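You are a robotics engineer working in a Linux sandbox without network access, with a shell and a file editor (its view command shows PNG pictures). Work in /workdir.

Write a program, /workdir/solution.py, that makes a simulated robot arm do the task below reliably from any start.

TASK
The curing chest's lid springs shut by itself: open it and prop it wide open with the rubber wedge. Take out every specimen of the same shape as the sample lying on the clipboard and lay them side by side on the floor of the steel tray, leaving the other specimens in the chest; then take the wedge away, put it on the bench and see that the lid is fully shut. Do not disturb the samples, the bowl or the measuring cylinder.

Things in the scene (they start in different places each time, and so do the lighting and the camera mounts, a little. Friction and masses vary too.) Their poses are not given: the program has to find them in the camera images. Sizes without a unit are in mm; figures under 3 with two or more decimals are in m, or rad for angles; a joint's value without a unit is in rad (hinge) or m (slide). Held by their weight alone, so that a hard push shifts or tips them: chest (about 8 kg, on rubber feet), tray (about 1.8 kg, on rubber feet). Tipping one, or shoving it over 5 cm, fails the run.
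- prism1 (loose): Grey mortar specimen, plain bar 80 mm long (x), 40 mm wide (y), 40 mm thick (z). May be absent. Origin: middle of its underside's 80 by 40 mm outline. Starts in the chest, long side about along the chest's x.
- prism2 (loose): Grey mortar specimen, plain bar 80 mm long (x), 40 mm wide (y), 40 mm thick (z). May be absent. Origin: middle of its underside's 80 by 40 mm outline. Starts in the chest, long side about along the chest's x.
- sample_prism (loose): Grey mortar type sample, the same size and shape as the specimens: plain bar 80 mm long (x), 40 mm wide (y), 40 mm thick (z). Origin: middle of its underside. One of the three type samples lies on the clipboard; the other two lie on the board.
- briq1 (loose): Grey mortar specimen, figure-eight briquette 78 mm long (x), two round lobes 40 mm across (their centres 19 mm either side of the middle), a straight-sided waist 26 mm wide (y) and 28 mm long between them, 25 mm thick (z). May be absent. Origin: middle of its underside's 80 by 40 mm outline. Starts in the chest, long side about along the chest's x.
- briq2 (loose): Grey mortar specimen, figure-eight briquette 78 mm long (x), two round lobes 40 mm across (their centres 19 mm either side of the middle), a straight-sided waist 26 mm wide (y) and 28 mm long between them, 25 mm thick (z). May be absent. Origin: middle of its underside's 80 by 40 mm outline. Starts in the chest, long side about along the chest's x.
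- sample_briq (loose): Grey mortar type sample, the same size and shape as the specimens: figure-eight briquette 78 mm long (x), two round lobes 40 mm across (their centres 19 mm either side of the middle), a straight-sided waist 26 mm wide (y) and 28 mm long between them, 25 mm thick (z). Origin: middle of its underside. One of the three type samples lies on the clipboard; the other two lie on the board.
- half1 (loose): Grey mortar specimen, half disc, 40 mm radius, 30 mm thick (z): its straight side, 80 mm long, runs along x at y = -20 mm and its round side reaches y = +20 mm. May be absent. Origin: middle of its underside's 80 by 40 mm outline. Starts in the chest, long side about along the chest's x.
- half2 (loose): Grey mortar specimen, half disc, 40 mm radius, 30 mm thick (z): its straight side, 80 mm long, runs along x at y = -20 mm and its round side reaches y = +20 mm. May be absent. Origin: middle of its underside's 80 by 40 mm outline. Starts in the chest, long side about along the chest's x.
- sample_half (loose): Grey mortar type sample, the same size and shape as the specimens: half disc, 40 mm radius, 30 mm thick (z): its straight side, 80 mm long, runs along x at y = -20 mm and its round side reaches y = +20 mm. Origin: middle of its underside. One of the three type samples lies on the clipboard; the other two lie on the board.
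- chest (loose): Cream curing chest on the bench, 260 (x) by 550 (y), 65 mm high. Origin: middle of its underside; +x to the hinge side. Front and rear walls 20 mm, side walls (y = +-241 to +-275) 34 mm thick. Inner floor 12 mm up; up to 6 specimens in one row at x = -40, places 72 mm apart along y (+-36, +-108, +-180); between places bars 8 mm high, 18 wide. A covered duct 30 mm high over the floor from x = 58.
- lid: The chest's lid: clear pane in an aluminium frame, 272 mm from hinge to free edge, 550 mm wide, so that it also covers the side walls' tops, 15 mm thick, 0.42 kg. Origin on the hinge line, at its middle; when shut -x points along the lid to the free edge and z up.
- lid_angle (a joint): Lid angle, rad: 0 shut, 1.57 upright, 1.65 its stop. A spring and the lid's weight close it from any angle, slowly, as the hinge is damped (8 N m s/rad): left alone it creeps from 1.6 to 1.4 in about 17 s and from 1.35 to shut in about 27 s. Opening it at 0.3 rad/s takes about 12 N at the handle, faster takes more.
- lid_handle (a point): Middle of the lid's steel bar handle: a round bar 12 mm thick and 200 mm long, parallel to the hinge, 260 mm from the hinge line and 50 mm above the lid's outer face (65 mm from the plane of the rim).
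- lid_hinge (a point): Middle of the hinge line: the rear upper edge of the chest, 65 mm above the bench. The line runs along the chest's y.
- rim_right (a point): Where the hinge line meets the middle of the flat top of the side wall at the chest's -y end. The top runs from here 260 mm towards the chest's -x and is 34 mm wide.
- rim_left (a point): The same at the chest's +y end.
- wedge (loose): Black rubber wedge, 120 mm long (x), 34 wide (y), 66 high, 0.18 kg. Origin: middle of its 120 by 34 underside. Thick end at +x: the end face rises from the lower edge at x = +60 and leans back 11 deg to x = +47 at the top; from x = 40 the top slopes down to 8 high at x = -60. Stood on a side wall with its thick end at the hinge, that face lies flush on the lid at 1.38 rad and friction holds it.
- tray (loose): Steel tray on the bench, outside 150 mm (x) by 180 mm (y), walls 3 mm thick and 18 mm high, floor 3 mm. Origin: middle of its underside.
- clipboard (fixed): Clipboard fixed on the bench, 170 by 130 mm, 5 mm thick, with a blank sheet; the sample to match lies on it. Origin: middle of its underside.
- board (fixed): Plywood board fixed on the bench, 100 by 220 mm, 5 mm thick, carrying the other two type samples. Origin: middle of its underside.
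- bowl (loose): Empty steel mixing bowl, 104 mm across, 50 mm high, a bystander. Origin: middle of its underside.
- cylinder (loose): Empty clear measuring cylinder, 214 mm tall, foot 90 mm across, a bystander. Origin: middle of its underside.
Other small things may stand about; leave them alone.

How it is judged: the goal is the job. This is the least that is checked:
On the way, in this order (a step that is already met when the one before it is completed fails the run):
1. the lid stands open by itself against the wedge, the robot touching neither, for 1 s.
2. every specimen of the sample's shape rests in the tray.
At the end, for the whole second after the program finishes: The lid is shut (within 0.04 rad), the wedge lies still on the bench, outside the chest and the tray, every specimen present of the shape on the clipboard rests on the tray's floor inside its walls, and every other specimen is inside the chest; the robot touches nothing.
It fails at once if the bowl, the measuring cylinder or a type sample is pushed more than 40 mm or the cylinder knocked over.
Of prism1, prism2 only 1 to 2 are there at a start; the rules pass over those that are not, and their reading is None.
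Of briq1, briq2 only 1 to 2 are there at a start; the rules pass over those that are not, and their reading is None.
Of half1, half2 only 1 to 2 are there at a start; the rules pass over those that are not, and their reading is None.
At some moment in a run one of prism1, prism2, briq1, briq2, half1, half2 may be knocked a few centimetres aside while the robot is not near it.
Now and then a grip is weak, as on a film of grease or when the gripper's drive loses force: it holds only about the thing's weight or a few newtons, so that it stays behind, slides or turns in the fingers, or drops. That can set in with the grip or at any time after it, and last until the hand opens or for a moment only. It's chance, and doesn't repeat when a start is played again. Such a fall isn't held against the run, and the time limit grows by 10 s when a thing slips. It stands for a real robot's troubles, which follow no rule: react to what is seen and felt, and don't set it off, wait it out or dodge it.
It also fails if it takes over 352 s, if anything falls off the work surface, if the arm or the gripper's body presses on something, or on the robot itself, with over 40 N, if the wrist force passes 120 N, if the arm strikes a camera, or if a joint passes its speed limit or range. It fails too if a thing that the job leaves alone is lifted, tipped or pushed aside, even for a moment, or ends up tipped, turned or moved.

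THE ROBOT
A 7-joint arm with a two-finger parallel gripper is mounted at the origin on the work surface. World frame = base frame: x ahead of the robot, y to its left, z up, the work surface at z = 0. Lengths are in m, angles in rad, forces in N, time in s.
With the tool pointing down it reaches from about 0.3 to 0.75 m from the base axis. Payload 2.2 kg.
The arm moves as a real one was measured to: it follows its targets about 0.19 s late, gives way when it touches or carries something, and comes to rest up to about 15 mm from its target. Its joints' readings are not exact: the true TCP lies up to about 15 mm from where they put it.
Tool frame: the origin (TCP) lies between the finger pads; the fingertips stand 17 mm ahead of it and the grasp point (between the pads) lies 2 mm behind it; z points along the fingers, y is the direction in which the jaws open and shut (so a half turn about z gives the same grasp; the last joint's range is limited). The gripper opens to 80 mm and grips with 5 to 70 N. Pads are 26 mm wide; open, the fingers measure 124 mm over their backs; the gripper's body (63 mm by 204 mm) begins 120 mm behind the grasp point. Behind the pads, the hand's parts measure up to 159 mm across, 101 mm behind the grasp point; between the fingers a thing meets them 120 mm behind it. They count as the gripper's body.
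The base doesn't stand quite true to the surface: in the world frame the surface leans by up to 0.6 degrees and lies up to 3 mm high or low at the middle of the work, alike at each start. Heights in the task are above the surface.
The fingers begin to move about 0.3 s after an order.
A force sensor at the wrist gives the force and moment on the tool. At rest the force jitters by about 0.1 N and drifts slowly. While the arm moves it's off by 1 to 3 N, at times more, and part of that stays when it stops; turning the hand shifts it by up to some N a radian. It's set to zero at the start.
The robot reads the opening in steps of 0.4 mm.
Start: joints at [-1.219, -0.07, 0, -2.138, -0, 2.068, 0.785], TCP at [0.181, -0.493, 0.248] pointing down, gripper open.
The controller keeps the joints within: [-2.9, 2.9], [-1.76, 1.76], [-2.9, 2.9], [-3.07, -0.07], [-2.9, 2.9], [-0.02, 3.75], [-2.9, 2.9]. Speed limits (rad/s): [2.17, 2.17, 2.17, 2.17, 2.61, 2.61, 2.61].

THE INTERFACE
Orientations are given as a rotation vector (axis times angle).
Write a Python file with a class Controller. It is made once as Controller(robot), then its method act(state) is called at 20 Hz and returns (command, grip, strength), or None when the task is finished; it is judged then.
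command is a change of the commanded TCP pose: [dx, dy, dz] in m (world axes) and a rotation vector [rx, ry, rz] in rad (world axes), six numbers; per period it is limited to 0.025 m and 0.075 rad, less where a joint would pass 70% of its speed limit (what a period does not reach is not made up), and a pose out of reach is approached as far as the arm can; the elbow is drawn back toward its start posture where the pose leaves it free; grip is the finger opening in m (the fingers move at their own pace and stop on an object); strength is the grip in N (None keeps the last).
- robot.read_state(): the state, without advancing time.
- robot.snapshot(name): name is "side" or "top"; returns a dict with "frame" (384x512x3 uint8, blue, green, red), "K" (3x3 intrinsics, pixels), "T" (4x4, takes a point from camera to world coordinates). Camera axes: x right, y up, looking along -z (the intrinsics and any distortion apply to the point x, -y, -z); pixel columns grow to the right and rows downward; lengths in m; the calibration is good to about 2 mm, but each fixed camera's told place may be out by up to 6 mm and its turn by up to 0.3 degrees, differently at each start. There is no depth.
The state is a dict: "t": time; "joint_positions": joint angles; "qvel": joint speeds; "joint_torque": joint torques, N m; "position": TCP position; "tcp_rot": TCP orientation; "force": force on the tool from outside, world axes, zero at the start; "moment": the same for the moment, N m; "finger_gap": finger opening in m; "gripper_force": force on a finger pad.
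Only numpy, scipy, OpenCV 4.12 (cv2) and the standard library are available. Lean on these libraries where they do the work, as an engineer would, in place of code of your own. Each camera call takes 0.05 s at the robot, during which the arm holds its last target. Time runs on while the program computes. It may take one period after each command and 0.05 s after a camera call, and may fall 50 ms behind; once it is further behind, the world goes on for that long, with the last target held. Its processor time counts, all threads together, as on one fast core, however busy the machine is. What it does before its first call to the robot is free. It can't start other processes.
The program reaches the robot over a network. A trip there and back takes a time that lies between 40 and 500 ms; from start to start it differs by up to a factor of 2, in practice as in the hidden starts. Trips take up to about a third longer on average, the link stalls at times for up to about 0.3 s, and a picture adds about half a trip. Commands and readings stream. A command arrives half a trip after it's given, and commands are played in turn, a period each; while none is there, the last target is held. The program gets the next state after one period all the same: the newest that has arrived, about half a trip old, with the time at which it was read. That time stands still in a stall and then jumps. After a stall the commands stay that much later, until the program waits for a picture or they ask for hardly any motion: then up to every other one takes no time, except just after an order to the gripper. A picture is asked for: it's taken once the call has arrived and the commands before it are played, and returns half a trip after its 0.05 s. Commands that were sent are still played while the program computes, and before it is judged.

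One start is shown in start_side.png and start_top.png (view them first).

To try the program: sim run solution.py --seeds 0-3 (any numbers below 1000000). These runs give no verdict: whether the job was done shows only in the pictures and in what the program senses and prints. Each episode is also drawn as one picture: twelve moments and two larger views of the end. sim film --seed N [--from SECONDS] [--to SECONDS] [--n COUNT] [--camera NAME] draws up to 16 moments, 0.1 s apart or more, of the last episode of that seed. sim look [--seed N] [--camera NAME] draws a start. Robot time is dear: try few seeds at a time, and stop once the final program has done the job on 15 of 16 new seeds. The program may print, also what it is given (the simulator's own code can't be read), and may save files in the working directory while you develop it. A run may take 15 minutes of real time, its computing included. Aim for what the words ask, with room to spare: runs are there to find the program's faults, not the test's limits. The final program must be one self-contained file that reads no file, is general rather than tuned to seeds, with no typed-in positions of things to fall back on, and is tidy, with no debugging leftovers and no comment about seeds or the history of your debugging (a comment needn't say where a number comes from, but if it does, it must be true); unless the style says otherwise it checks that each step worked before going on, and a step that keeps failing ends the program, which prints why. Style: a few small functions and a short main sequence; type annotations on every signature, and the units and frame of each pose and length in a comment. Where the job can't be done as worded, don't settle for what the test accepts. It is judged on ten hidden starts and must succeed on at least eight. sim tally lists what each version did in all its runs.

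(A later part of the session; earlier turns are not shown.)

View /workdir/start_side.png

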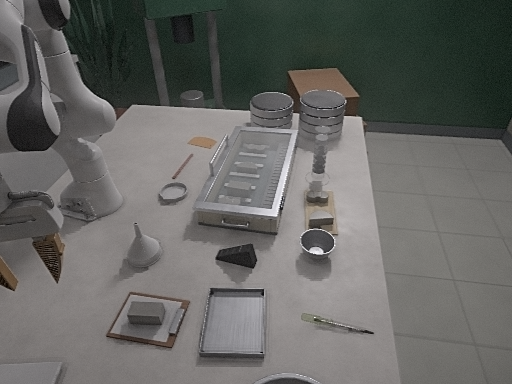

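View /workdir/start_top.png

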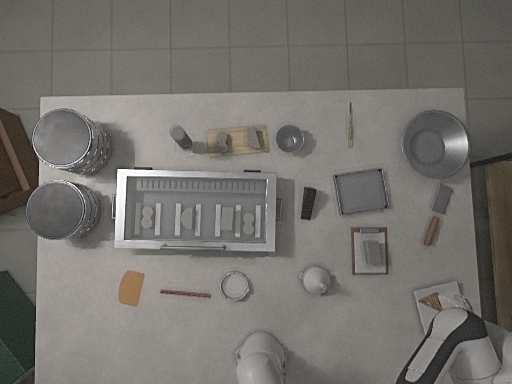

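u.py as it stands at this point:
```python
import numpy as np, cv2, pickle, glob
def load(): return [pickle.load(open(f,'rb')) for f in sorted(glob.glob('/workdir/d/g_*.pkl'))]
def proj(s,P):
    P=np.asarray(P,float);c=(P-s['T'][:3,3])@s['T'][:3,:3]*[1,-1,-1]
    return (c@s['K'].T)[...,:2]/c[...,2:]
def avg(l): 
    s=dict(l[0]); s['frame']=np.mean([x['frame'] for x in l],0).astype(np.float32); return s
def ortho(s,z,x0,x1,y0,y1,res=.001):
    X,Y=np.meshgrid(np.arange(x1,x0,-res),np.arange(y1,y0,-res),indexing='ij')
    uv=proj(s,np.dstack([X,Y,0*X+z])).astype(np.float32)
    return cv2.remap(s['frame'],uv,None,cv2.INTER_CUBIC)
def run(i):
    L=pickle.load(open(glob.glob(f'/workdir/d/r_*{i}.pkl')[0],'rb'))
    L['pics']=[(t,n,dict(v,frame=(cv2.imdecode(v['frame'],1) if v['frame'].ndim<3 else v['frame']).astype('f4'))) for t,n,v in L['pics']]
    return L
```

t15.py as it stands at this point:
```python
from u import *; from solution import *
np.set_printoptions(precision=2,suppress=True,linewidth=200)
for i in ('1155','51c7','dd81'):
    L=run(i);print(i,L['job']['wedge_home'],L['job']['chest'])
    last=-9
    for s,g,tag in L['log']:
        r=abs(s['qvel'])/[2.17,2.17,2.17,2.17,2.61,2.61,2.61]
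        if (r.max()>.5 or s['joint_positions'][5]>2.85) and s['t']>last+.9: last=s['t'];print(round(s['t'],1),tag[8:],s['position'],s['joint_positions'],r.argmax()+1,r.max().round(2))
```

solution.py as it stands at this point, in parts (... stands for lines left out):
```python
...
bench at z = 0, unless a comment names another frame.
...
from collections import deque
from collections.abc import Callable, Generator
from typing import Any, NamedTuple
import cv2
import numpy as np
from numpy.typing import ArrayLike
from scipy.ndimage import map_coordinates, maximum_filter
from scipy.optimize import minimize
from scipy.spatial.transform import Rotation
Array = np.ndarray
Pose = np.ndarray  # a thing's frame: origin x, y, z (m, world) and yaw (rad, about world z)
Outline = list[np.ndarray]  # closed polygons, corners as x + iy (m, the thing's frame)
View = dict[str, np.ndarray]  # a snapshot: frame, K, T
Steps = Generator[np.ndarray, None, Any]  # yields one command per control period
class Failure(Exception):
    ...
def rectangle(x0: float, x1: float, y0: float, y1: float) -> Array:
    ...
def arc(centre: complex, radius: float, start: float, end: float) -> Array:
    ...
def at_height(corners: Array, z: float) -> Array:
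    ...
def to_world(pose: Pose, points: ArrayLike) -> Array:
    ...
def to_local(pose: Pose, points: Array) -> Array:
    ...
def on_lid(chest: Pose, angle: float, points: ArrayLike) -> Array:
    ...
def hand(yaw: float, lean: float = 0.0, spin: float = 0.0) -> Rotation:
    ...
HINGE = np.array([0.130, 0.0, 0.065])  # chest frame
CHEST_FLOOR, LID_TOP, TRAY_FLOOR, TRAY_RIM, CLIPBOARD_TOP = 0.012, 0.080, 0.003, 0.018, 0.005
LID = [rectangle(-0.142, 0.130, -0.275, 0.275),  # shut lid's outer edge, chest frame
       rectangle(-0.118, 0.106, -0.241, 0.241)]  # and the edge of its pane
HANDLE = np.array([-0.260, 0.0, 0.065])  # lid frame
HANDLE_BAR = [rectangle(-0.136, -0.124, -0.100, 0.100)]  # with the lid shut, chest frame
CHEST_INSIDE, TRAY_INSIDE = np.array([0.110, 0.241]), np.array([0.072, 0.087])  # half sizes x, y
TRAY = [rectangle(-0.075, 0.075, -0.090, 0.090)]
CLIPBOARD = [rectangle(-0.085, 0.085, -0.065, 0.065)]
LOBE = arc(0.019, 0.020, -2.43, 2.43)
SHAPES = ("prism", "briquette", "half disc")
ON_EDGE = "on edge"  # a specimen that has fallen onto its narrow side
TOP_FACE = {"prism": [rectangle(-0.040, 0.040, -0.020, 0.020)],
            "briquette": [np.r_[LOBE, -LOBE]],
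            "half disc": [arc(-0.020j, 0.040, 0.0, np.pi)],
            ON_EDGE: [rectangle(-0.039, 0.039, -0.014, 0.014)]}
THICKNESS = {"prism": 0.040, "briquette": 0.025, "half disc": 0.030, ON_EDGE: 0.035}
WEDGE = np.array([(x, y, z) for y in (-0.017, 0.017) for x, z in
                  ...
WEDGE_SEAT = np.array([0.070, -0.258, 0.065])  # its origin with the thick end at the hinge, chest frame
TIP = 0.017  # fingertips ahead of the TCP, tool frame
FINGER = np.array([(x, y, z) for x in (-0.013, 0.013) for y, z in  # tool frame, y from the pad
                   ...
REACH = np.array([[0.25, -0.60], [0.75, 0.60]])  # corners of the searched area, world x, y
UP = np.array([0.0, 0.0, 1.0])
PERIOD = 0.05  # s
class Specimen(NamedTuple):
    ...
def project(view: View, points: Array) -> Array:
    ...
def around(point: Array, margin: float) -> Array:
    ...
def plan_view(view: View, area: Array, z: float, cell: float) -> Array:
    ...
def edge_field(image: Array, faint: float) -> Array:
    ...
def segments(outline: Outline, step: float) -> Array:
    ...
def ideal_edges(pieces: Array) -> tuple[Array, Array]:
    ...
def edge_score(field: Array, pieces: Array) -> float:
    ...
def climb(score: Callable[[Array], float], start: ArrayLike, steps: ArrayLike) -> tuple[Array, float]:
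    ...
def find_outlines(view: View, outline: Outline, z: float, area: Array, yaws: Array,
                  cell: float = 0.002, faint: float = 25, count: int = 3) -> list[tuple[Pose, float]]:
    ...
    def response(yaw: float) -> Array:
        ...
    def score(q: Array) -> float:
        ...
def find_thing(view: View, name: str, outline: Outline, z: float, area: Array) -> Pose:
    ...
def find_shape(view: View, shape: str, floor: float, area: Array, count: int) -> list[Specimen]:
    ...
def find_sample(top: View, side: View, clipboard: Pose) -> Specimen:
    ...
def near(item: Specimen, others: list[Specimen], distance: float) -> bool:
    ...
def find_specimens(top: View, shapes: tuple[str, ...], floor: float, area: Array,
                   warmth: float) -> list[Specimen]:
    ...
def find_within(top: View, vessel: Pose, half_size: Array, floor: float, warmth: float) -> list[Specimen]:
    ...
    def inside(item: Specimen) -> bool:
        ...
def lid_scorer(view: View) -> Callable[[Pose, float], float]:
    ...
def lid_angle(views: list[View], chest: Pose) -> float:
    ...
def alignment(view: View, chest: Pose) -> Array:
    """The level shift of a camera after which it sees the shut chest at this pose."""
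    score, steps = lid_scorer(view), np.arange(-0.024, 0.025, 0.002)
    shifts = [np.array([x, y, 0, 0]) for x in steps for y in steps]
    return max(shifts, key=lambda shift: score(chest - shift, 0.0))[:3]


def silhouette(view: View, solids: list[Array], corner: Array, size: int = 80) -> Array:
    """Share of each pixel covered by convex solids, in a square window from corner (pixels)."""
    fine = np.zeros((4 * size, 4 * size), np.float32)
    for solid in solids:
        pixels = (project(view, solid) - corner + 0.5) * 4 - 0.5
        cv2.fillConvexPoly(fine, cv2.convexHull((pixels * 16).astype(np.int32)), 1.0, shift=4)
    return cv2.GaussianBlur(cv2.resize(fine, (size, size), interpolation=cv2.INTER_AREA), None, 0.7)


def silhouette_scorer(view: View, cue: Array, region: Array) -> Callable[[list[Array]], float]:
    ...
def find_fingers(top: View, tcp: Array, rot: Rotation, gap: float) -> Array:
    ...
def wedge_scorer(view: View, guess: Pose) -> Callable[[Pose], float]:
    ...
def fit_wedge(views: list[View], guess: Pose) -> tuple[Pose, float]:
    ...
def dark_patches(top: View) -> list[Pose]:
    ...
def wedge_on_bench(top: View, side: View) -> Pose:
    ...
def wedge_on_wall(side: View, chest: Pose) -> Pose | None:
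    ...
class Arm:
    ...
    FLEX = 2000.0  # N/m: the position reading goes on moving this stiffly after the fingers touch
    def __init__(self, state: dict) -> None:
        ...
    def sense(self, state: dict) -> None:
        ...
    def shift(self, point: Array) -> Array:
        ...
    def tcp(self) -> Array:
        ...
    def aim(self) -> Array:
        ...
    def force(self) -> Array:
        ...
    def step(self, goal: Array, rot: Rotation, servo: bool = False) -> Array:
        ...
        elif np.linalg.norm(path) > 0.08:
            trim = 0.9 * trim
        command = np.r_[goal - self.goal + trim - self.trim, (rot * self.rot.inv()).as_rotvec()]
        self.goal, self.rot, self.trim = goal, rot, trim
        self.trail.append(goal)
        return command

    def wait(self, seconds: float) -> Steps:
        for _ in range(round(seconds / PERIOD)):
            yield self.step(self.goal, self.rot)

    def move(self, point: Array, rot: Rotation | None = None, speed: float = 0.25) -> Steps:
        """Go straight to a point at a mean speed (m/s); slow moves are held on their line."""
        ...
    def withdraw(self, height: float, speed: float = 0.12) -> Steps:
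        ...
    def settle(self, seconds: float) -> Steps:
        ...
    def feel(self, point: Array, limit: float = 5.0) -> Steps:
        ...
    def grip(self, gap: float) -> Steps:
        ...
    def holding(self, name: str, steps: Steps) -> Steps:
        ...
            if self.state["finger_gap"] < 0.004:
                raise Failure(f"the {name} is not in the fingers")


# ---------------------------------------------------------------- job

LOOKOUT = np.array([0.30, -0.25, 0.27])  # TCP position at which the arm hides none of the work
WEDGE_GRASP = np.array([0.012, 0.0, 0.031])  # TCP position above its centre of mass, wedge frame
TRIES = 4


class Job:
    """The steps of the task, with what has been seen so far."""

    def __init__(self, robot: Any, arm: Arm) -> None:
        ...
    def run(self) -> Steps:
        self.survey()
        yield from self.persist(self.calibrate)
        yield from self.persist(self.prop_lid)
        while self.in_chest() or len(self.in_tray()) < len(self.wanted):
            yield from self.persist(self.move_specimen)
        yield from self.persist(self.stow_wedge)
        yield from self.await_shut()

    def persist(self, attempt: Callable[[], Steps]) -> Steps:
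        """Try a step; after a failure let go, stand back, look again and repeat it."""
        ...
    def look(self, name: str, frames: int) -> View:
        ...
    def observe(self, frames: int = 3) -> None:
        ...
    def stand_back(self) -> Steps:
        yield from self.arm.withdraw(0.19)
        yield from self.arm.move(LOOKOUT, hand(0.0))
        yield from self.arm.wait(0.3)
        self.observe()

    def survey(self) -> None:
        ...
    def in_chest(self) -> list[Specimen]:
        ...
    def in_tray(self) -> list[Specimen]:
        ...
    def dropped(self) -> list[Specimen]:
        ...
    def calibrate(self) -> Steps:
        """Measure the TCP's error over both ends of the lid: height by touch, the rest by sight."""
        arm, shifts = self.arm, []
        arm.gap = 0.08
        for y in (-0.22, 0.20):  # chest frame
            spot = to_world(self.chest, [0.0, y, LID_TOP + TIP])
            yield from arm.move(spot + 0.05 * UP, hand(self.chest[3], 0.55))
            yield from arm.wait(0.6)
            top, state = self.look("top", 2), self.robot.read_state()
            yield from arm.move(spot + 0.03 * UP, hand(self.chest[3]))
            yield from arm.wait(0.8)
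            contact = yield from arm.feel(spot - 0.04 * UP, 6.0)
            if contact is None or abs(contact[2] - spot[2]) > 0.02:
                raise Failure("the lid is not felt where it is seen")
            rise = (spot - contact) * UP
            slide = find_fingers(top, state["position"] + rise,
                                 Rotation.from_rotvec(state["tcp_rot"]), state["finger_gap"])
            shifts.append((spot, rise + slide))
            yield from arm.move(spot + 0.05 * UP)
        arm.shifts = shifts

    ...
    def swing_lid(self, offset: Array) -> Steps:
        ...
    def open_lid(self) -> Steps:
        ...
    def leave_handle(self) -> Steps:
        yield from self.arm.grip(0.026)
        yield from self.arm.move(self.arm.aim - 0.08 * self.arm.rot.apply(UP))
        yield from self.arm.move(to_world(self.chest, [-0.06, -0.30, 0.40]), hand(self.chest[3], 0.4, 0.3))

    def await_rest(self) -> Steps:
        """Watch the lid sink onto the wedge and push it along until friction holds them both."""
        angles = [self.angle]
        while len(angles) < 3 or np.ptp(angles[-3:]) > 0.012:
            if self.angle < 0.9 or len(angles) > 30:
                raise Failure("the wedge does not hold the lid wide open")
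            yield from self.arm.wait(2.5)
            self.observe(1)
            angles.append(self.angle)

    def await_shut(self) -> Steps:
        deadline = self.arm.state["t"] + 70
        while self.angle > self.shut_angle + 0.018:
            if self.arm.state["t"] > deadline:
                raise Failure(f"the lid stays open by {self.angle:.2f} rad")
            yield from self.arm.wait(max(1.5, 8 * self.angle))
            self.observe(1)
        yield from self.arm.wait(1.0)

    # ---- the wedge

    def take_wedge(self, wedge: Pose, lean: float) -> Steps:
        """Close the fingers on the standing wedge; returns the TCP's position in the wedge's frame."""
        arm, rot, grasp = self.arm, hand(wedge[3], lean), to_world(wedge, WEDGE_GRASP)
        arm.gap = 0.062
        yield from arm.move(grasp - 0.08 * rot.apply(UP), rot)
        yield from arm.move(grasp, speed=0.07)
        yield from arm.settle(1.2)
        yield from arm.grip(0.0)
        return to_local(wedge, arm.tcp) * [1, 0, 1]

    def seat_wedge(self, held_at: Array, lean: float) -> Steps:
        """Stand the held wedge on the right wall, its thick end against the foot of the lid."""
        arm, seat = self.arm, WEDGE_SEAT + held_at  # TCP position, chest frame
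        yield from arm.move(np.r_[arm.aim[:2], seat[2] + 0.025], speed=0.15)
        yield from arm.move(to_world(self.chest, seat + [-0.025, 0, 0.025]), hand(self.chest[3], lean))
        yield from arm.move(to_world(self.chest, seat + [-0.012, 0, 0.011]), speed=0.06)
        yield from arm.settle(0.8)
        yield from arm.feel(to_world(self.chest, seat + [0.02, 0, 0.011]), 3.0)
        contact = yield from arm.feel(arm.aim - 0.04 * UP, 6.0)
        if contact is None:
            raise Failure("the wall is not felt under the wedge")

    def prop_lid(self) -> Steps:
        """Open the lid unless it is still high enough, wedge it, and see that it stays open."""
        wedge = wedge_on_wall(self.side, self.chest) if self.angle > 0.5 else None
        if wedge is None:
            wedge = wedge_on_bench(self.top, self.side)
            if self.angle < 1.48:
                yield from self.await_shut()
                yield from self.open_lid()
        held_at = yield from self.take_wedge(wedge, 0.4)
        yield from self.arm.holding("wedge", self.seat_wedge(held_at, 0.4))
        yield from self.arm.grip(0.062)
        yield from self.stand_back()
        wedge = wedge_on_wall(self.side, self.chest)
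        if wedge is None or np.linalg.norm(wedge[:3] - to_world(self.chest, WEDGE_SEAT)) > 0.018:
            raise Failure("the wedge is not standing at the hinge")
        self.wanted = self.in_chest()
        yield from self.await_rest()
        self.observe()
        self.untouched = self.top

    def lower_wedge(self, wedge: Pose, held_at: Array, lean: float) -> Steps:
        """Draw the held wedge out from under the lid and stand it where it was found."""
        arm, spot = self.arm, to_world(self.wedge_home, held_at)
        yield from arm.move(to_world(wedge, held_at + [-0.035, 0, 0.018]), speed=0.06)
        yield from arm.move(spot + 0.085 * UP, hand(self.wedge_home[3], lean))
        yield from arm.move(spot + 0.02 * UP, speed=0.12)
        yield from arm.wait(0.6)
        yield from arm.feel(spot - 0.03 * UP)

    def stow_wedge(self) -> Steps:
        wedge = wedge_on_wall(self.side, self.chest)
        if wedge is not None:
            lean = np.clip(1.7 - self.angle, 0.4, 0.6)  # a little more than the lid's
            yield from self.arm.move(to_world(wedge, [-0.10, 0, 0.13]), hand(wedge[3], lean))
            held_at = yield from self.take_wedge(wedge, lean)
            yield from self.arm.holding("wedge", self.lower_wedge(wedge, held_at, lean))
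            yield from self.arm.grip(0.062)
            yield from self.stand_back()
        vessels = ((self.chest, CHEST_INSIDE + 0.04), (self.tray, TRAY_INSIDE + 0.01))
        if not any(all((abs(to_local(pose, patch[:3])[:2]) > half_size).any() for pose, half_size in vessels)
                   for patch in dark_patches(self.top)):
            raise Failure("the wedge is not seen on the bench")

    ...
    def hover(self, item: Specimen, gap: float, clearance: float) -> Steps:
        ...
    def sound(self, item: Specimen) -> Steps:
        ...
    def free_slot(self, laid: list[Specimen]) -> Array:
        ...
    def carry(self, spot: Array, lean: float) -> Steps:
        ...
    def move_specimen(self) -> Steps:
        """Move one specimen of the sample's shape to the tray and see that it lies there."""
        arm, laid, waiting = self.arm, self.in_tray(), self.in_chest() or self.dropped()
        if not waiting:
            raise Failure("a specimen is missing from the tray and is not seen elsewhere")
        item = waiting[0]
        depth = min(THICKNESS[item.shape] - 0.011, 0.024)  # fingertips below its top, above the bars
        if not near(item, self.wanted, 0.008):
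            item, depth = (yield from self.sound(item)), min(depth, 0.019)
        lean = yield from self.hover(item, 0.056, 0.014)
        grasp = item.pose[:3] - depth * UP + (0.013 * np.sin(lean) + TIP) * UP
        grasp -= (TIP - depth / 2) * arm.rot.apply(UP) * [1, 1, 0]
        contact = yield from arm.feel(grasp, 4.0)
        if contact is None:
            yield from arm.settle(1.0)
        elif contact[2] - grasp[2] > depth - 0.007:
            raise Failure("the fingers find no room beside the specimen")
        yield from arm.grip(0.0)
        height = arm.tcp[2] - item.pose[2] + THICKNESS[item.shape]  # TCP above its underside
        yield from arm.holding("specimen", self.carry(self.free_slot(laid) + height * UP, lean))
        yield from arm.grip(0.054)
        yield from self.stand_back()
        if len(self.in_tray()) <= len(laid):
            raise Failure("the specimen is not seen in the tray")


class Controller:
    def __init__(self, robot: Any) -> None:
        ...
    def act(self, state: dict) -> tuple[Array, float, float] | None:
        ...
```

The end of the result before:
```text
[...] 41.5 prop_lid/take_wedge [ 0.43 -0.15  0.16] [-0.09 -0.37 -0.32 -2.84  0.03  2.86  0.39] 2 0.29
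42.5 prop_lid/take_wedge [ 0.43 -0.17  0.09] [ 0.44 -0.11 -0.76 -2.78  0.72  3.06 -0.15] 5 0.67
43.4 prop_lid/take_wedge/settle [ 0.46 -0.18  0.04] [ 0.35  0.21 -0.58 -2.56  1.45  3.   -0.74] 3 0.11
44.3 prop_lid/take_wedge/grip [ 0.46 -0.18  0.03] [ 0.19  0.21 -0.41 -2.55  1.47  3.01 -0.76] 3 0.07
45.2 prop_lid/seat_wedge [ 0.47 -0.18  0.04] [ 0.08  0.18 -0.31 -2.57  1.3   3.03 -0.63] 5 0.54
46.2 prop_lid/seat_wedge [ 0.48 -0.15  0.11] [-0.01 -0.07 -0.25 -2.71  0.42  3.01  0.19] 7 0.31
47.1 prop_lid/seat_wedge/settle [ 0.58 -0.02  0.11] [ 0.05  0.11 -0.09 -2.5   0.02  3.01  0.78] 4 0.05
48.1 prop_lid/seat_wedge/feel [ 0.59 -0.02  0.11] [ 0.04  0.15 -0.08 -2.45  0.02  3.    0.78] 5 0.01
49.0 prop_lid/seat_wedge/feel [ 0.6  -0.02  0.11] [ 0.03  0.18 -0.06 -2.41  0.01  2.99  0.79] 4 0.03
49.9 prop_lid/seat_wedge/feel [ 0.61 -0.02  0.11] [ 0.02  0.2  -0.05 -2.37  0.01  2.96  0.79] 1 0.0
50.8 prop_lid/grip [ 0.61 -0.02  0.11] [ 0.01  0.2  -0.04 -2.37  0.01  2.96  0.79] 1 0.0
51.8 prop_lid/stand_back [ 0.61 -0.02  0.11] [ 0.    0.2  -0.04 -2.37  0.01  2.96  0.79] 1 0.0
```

```bash
cd /workdir; python3 - <<'E'
s=open('solution.py').read()
def rep(a,b):
    global s
    assert s.count(a)==1,(a,s.count(a)); s=s.replace(a,b)
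i=s.index('    score, steps = lid_scorer(view)');j=s.index('def silhouette(')
s=s[:i]+'''    shift = (chest - find_thing(view, "chest", LID, LID_TOP, around(chest, 0.02))) * [1, 0, 0, 0]
    score = lid_scorer(view)  # along the line of sight it takes the whole lid to tell its edges apart
    shifts = [shift + [0, y, 0, 0] for y in np.arange(-0.02, 0.021, 0.002)]
    return max(shifts, key=lambda shift: score(chest - shift, 0.0))[:3]


'''+s[j:]
rep('The level shift of a camera','The level shift of the side camera')
rep('''    def wait(self, seconds''','''    def resync(self, state: dict) -> None:
        """With the arm at rest, write off any motion that the controller has dropped."""
        rot = Rotation.from_rotvec(state["tcp_rot"])
        if np.linalg.norm(self.goal - state["position"]) > 0.014 or (rot * self.rot.inv()).magnitude() > 0.05:
            self.goal, self.rot = state["position"].copy(), rot

    def wait(self, seconds''')
rep('''        yield from self.arm.wait(0.3)
        self.observe()
''','''        yield from self.arm.wait(0.4)
        self.observe()
        self.arm.resync(self.robot.read_state())
''')
rep('spot + 0.05 * UP, hand(self.chest[3], 0.55)','spot + 0.11 * UP, hand(self.chest[3], 0.55)')
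rep('''WEDGE_GRASP = np.array([0.012, 0.0, 0.031])  # TCP position above its centre of mass, wedge frame
''','''SEAT_GRASP = np.array([0.010, 0.0, 0.028])  # TCP above the wedge's centre of mass, wedge frame
STOW_GRASP = np.array([-0.002, 0.0, 0.029])  # the same, a little further from the sunken lid
SEAT_LEAN = 0.22  # rad, keeps the hand clear of the lid while the wedge is put in
''')
rep('def take_wedge(self, wedge: Pose, lean: float)','def take_wedge(self, wedge: Pose, at: Array, lean: float)')
rep('''"""Close the fingers on the standing wedge; returns the TCP's position in the wedge's frame."""''','''"""Grip the standing wedge with the TCP near at; returns where it is (both wedge frame)."""''')
rep('to_world(wedge, WEDGE_GRASP)','to_world(wedge, at)')
rep('def seat_wedge(self, held_at: Array, lean: float)','def seat_wedge(self, held_at: Array)')
rep('0.025]), hand(self.chest[3], lean))','0.025]), hand(self.chest[3], SEAT_LEAN))')
rep('take_wedge(wedge, 0.4)','take_wedge(wedge, SEAT_GRASP, SEAT_LEAN)');rep('seat_wedge(held_at, 0.4)','seat_wedge(held_at)')
rep('hand(self.chest[3], 0.4, 0.3)','hand(self.chest[3], SEAT_LEAN, 0.3)')
rep('take_wedge(wedge, lean)','take_wedge(wedge, STOW_GRASP, lean)')
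rep('np.clip(1.7 - self.angle, 0.4, 0.6)  # a little more than the lid\'s','np.clip(np.pi / 2 - self.angle, 0.25, 0.7)  # parallel to the lid')
rep('to_world(wedge, [-0.10, 0, 0.13]), hand(wedge[3], lean))','to_world(wedge, [-0.06, 0, 0.13]), hand(wedge[3], lean), 0.15)')
rep('''        arm, spot = self.arm, to_world(self.wedge_home, held_at)
''','''        heading = np.arctan2(self.wedge_home[1], self.wedge_home[0])  # in the arm's plane: no wrist roll
        arm, spot = self.arm, to_world(np.r_[self.wedge_home[:3], heading], held_at)
''')
rep('hand(self.wedge_home[3], lean))','hand(heading, lean), 0.15)')
rep('while len(angles) < 3 or np.ptp(angles[-3:]) > 0.012:','while len(angles) < 3 or self.angle > 1.42 or angles[-3] - self.angle > 0.008:')
rep('self.angle < 0.9 or','self.angle < 0.8 or')
rep('''            self.observe(1)
        yield from self.arm.wait(1.0)
''','''            self.observe(1)
''')
rep('''        yield from self.await_shut()

    def persist''','''        yield from self.await_shut()
        yield from self.arm.wait(1.5)

    def persist''')
rep('''        self.wanted = self.in_chest()
''','''        self.untried = self.in_chest()  # counted now, while the lid hides none of them
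        self.total = max(len(self.untried), 1)
''')
rep('< len(self.wanted)','< self.total')
rep('''        arm, laid, waiting = self.arm, self.in_tray(), self.in_chest() or self.dropped()
''','''        arm, laid, waiting = self.arm, self.in_tray(), self.in_chest() or self.untried or self.dropped()
''')
rep('''        if not near(item, self.wanted, 0.008):
''','''        in_place = near(item, self.untried, 0.008)
        self.untried = [other for other in self.untried if not near(other, [item], 0.05)]
        if not in_place:
''')
open('solution.py','w').write(s)
E
rm p1.py p2.py; cat solution.py tail.py > dev.py; time sim run dev.py --seeds 5-8
```

```text
seed 5: ran (189.4 s, 13.46 s of it while the program computed)
  peaks (forces smoothed over 0.04 s; joint_speed as a share of its limit): {'wrist_N': 15.17, 'joint_speed': 0.53}
  printed:
    75fa
    48.7 seat_wedge -> None @[  83. -259.   92.] F[-5.7 -0.8  6.2] g32.1/50 lid0.000
    52.9 in_chest -> [p[-34. 106.  52.]y3.07s0.70w66 p[-41. 180.  52.]y0.00s0.68w65]
    102.8 await_rest -> None @[-201. -504.  270.] F[-0.3 -0.4  0. ] g62.2/0 lid1.235
    102.8 in_chest -> [p[-34. 104.  52.]y2.99s0.67w65 p[-43. 180.  52.]y0.00s0.55w65]
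    102.8 in_tray -> []
    123.4 carry -> None @[  60. -655.   42.] F[-1.5  0.2  2.8] g37.9/50 lid1.235
    127.5 in_tray -> [p[  70. -647.   43.]y3.03s0.54w67]
    127.5 in_chest -> [p[-43. 180.  52.]y0.00s0.57w66]
    149.2 carry -> None @[  66. -585.   38.] F[-1.4 -0.1  2.9] g37.9/50 lid1.235
    153.5 in_tray -> [p[  67. -650.   43.]y3.05s0.66w66 p[  73. -577.   43.]y3.02s0.58w66]
    153.5 in_chest -> []
    188.0 run -> None @[-199. -504.  267.] F[-0.2 -0.5  0.2] g62.2/0 lid0.010
    /workdir/d/r_1799220385_75fa.pkl real 538 prism 74 [array([-4.007,  0.119, -3.455]), array([-2.294, -3.856, -4.606])]
seed 6: ran (160.73 s, 13.21 s of it while the program computed)
  peaks (forces smoothed over 0.04 s; joint_speed as a share of its limit): {'wrist_N': 19.28, 'joint_speed': 0.55}
  printed:
    6b7f
    49.4 seat_wedge -> None @[  85. -259.   93.] F[-7.2  0.7  7.8] g32.1/50 lid0.000
    53.6 in_chest -> [h[-45. 182.  42.]y0.07s0.78w80]
    101.7 await_rest -> None @[-207. -468.  269.] F[-0.6  0.4 -0.3] g62.2/0 lid1.250
    101.7 in_chest -> [h[-44. 182.  42.]y0.04s0.77w80]
    101.7 in_tray -> []
    123.3 carry -> None @[  76. -617.   34.] F[-1.9  0.4  3.5] g37.1/50 lid1.250
    127.8 in_tray -> [h[  84. -611.   33.]y6.23s0.65w78]
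    127.8 in_chest -> []
    Trying again: the wedge is not seen on the bench.
    Trying again: the wedge is not seen on the bench.
    Trying again: the wedge is not seen on the bench.
    Stopped: the wedge is not seen on the bench.
    /workdir/d/r_1799220386_6b7f.pkl real 457 half disc 83 [array([-7.207, -0.337, -4.22 ]), array([-8.683, -4.022, -4.259])]
seed 7: ran (181.34 s, 12.62 s of it while the program computed)
  peaks (forces smoothed over 0.04 s; joint_speed as a share of its limit): {'wrist_N': 15.46, 'joint_speed': 0.53}
  printed:
    42fa
    48.8 seat_wedge -> None @[  85. -258.   93.] F[-6.4  0.5  7.3] g32.1/50 lid0.000
    53.0 in_chest -> [h[ -50. -108.   42.]y-0.01s0.82w57 h[-43. 105.  42.]y6.13s0.78w56]
    94.7 await_rest -> None @[-188. -508.  271.] F[-0.3 -0.2 -0.4] g62.2/0 lid1.260
    94.7 in_chest -> [h[ -50. -108.   42.]y-0.01s0.82w56 h[-43. 105.  42.]y6.13s0.78w56]
    94.7 in_tray -> []
    114.7 carry -> None @[  86. -638.   33.] F[-1.5  0.5  3.8] g37.1/50 lid1.260
    119.1 in_tray -> [h[  91. -630.   33.]y0.11s0.76w59]
    119.1 in_chest -> [h[-43. 105.  42.]y6.14s0.77w56]
    139.9 carry -> None @[  76. -570.   37.] F[-1.7  0.2  4.1] g35.6/50 lid1.260
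    144.2 in_tray -> [h[  91. -630.   33.]y0.11s0.79w59 h[  84. -559.   33.]y0.09s0.73w59]
    144.2 in_chest -> []
    179.9 run -> None @[-186. -509.  269.] F[-0.5  0.2 -0.3] g62.2/0 lid0.000
    /workdir/d/r_1799220385_42fa.pkl real 528 half disc 63 [array([-7.522, -2.493, -4.05 ]), array([-8.453, -5.139, -4.424])]
seed 8: ran (160.02 s, 11.3 s of it while the program computed)
  peaks (forces smoothed over 0.04 s; joint_speed as a share of its limit): {'wrist_N': 15.49, 'joint_speed': 0.71}
  printed:
    23cf
    49.3 seat_wedge -> None @[  85. -259.   93.] F[-4.9 -0.3  8.2] g32.1/50 lid0.000
    53.6 in_chest -> [h[-30. 187.  42.]y0.03s0.77w75]
    100.3 await_rest -> None @[-245. -485.  270.] F[ 1.1 -0.2 -0. ] g62.2/0 lid1.040
    100.3 in_chest -> [h[-31. 188.  42.]y0.01s0.74w74]
    100.3 in_tray -> []
    123.9 carry -> None @[  23. -673.   36.] F[-0.3  0.3  4.3] g37.1/50 lid1.040
    128.3 in_tray -> [h[  29. -667.   33.]y-0.03s0.64w76]
    128.3 in_chest -> []
    158.6 run -> None @[-196. -524.  207.] F[ 0.9 -0.2 -0. ] g62.2/0 lid0.000
    /workdir/d/r_1799220385_23cf.pkl real 452 half disc 84 [array([-7.059, -3.66 , -4.125]), array([-5.452, -5.586, -5.005])]
seed 5 drawn, picture: /workdir/pics/film_34_5.png
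seed 6 drawn, picture: /workdir/pics/film_34_6.png
seed 7 drawn, picture: /workdir/pics/film_34_7.png
seed 8 drawn, picture: /workdir/pics/film_34_8.png
4 run

real	9m12.815s
user	0m0.097s
sys	0m0.033s
```

```bash
cd /workdir; cat > t15.py <<'E'
from u import *; from solution import *
np.set_printoptions(precision=2,suppress=True,linewidth=200)
L=run('23cf')
for s,g,tag in L['log'][::8]:
    r=abs(s['qvel'])/[2.17,2.17,2.17,2.17,2.61,2.61,2.61]
    if 'stow' in tag:print(round(s['t'],1),tag[19:],(s['position']*1e3).round(),((s['position']-g)*1e3).round(),s['joint_positions'],r.argmax()+1,r.max().round(2),s['force'].round())
T=[]
for i in ('6b7f','75fa','23cf'):
    L=run(i);tops=[v for t,n,v in L['pics'] if n=='top'];v=tops[-1];u=[v for t,n,v in L['pics'] if n=='top' and t<110][-1]
    T.append(np.hstack([ortho(u,.05,.35,.7,-.1,.55)[:350],ortho(v,.03,.3,.65,-.55,.1)[:350]]));print(dark_patches(v))
    print([(x.shape,round(float(x.score),2),round(float(x.warmth-L['warmth']),3)) for x in find_within(u,L['job']['chest'],CHEST_INSIDE,.012,L['warmth'])])
cv2.imwrite('a.png',cv2.convertScaleAbs(np.vstack(T),alpha=1.4))
E
python3 t15.py
```

View /workdir/a.png

```text
128.3  [ 321. -254.  274.] [12. -6.  0.] [-0.71 -0.46  0.02 -2.45  0.04  2.01  0.07] 2 0.13 [-1.  0. -0.]
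133.0  [ 313. -249.  272.] [-12. -21.   5.] [-0.71 -0.48  0.02 -2.48  0.03  2.    0.08] 7 0.01 [ 1. -1.  0.]
133.4  [ 328. -229.  265.] [-37. -46.  12.] [-0.67 -0.49  0.04 -2.51  0.05  2.04  0.11] 6 0.08 [ 0.  0. -0.]
133.8  [ 370. -182.  251.] [-47. -58.  15.] [-0.59 -0.51  0.08 -2.59  0.14  2.18  0.16] 6 0.18 [ 1. -0.  2.]
134.1  [ 414. -130.  236.] [-55. -65.  19.] [-0.48 -0.51  0.13 -2.67  0.24  2.37  0.22] 6 0.23 [ 1. -0.  1.]
134.6  [464. -68. 219.] [-42. -45.  15.] [-0.33 -0.45  0.18 -2.74  0.34  2.65  0.29] 6 0.25 [ 1.  1. -0.]
135.0  [501. -26. 203.] [-19. -19.   4.] [-0.21 -0.34  0.19 -2.74  0.39  2.86  0.33] 6 0.16 [1. 0. 0.]
135.4 take_wedge [513.  -9. 195.] [-24.  -2.  28.] [-0.16 -0.29  0.19 -2.74  0.39  2.96  0.36] 6 0.05 [1. 1. 0.]
135.8 take_wedge [526.  -6. 166.] [-18.  -0.  12.] [-0.08 -0.17  0.13 -2.72  0.41  3.06  0.36] 2 0.12 [ 1. -0. -1.]
136.1 take_wedge [539.  -6. 157.] [-23.  -1.  33.] [-0.04 -0.11  0.09 -2.69  0.42  3.09  0.35] 2 0.09 [-0. -0. -1.]
136.6 take_wedge [559.  -5. 132.] [-16.  -1.  30.] [ 0.02  0.02  0.06 -2.61  0.65  3.14  0.16] 5 0.27 [ 1. -0. -0.]
137.0 take_wedge/settle [575.  -1. 106.] [-2.  2.  8.] [-0.07  0.14  0.18 -2.53  0.82  3.19 -0.  ] 3 0.14 [ 1. -0.  0.]
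137.4 take_wedge/settle [579.  -4. 100.] [ 1. -1.  2.] [-0.15  0.16  0.26 -2.51  0.82  3.2  -0.02] 1 0.07 [ 1. -0.  0.]
137.8 take_wedge/settle [580.  -4. 101.] [ 2. -1.  3.] [-0.2   0.16  0.32 -2.51  0.81  3.21 -0.02] 1 0.06 [ 1. -0.  0.]
138.2 take_wedge/grip [581.  -5.  99.] [ 4. -1.  1.] [-0.26  0.17  0.37 -2.52  0.77  3.22  0.01] 1 0.06 [ 1. -0.  0.]
138.6 take_wedge/grip [580.  -4.  97.] [ 3. -1. -1.] [-0.3   0.18  0.4  -2.53  0.71  3.23  0.06] 5 0.07 [ 1. -0.  0.]
139.0 lower_wedge [580.  -5.  97.] [ 3. -1. -1.] [-0.32  0.18  0.41 -2.54  0.64  3.24  0.12] 5 0.07 [-1.  0.  3.]
139.4 lower_wedge [580.  -4.  97.] [ 20.   1. -10.] [-0.34  0.18  0.42 -2.55  0.57  3.24  0.18] 1 0.06 [ 0. -1.  1.]
139.8 lower_wedge [568.  -1.  98.] [ 22.   5. -17.] [-0.53  0.16  0.61 -2.59  0.55  3.25  0.2 ] 3 0.42 [ 2. -1. -3.]
140.2 lower_wedge [551.  -5. 110.] [19. 28. -6.] [-0.84  0.11  0.92 -2.64  0.61  3.25  0.16] 3 0.13 [ 1. -0. -2.]
140.6 lower_wedge [538. -27. 110.] [37. 71. -6.] [-0.98  0.08  1.06 -2.65  0.81  3.25  0.02] 5 0.31 [ 2.  1. -2.]
141.0 lower_wedge [506. -94. 108.] [36. 71. -8.] [-1.03  0.03  1.05 -2.65  1.22  3.25 -0.28] 5 0.27 [ 1. -1. -3.]
141.4 lower_wedge [ 474. -162.  108.] [17. 30. -9.] [-0.95 -0.01  0.85 -2.67  1.35  3.25 -0.36] 3 0.22 [ 2.  0. -1.]
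141.8 lower_wedge [ 458. -193.  107.] [ 1. -1. 23.] [-0.85 -0.01  0.69 -2.67  1.36  3.25 -0.36] 3 0.15 [ 2. -1. -1.]
142.2 lower_wedge [ 448. -193.  106.] [-9. -1. 54.] [-0.68 -0.    0.51 -2.59  1.87  3.25 -0.87] 7 0.7 [ 1.  0. -1.]
142.6 lower_wedge [ 444. -201.   89.] [-12.  -9.  38.] [-0.27  0.07  0.03 -2.47  2.31  3.25 -1.38] 1 0.39 [ 0. -0. -2.]
143.0 lower_wedge/feel [ 450. -199.   88.] [-7. -7. 39.] [-0.06  0.09 -0.16 -2.47  2.28  3.25 -1.33] 1 0.16 [ 1.  0. -1.]
143.4 lower_wedge/feel [ 451. -200.   88.] [-5. -8. 47.] [ 0.08  0.1  -0.3  -2.47  2.25  3.25 -1.29] 1 0.21 [ 1. -0. -1.]
143.8 lower_wedge/feel [ 453. -193.   78.] [-4. -2. 45.] [ 0.26  0.13 -0.46 -2.47  2.27  3.22 -1.29] 1 0.19 [ 1. -0. -2.]
144.2 lower_wedge/feel [ 457. -189.   71.] [-0.  3. 46.] [ 0.4   0.17 -0.59 -2.47  2.27  3.19 -1.25] 1 0.14 [ 0. -1. -1.]
144.6 lower_wedge/feel [ 459. -189.   63.] [ 3.  3. 46.] [ 0.51  0.21 -0.7  -2.47  2.27  3.15 -1.21] 3 0.11 [ 0.  0. -1.]
145.0 lower_wedge/feel [ 462. -194.   56.] [ 5. -2. 47.] [ 0.59  0.26 -0.78 -2.47  2.25  3.1  -1.17] 3 0.09 [ 1.  0. -1.]
145.4 lower_wedge/feel [ 459. -194.   48.] [ 2. -2. 47.] [ 0.67  0.3  -0.86 -2.49  2.25  3.06 -1.15] 1 0.09 [ 0.  0. -1.]
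145.8 lower_wedge/feel [ 456. -192.   41.] [-1. -0. 39.] [ 0.74  0.34 -0.92 -2.5   2.25  3.01 -1.12] 1 0.07 [ 0. -0. -1.]
146.2 grip [ 456. -191.   40.] [-1.  1. 38.] [ 0.79  0.37 -0.96 -2.51  2.24  2.99 -1.08] 1 0.04 [ 1. -0. -1.]
146.6 grip [ 457. -192.   40.] [ 0.  0. 38.] [ 0.82  0.39 -0.99 -2.51  2.23  2.97 -1.05] 3 0.04 [ 1. -0. -0.]
147.0 stand_back [ 458. -192.   41.] [ 4. -1. 35.] [ 0.86  0.4  -1.02 -2.52  2.21  2.96 -1.02] 1 0.03 [ 1. -0. -0.]
147.4 stand_back [ 457. -192.   43.] [20. -9.  5.] [ 0.89  0.41 -1.05 -2.53  2.19  2.95 -1.  ] 1 0.07 [ 0.  0. -0.]
147.8 stand_back [ 448. -194.   67.] [ 40. -23. -23.] [ 1.03  0.34 -1.19 -2.56  2.16  3.02 -0.99] 1 0.34 [ 1. -1.  0.]
148.0 stand_back [ 441. -191.  105.] [ 62. -32. -41.] [ 1.35  0.17 -1.52 -2.57  2.26  3.17 -1.19] 3 0.7 [ 0. -0.  1.]
148.6 stand_back [ 429. -181.  110.] [ 71. -32. -74.] [ 2.05  0.08 -2.23 -2.59  2.28  3.23 -1.27] 1 0.59 [ 1.  1. -0.]
149.0 stand_back [ 421. -185.  116.] [ 69. -36. -80.] [ 2.61  0.09 -2.76 -2.65  1.98  3.27 -0.96] 1 0.6 [ 0. -1.  1.]
149.4 stand_back [ 417. -181.  127.] [  84.    9. -101.] [ 2.7   0.17 -2.79 -2.81  1.43  3.28 -0.37] 7 0.33 [-1.  1.  0.]
149.8 stand_back [ 412. -200.  147.] [ 100.   40. -120.] [ 2.23  0.35 -2.54 -2.84  0.86  2.9  -0.03] 1 0.61 [0. 2. 2.]
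150.2 stand_back [ 374. -256.  194.] [ 66.  -9. -80.] [ 1.79  0.45 -2.4  -2.6   0.49  2.38 -0.08] 1 0.43 [ 1. -0. -2.]
[array([ 0.5 , -0.2 ,  0.  ,  2.67])]
[('briquette', 0.85, -0.005), ('briquette', 0.82, -0.007), ('prism', 0.78, -0.002), ('half disc', 0.77, -0.004), ('prism', 0.75, -0.003)]
[array([ 0.44, -0.18,  0.  ,  2.68])]
[('half disc', 0.83, -0.01), ('half disc', 0.81, -0.01), ('briquette', 0.78, -0.012), ('prism', 0.67, -0.009), ('prism', 0.55, -0.009)]
[array([ 0.45, -0.2 ,  0.  ,  2.66]), array([ 0.27, -0.53,  0.  ,  1.57])]
[('prism', 0.84, -0.006), ('briquette', 0.8, -0.01), ('half disc', 0.74, -0.01), ('briquette', 0.65, -0.009)]
```

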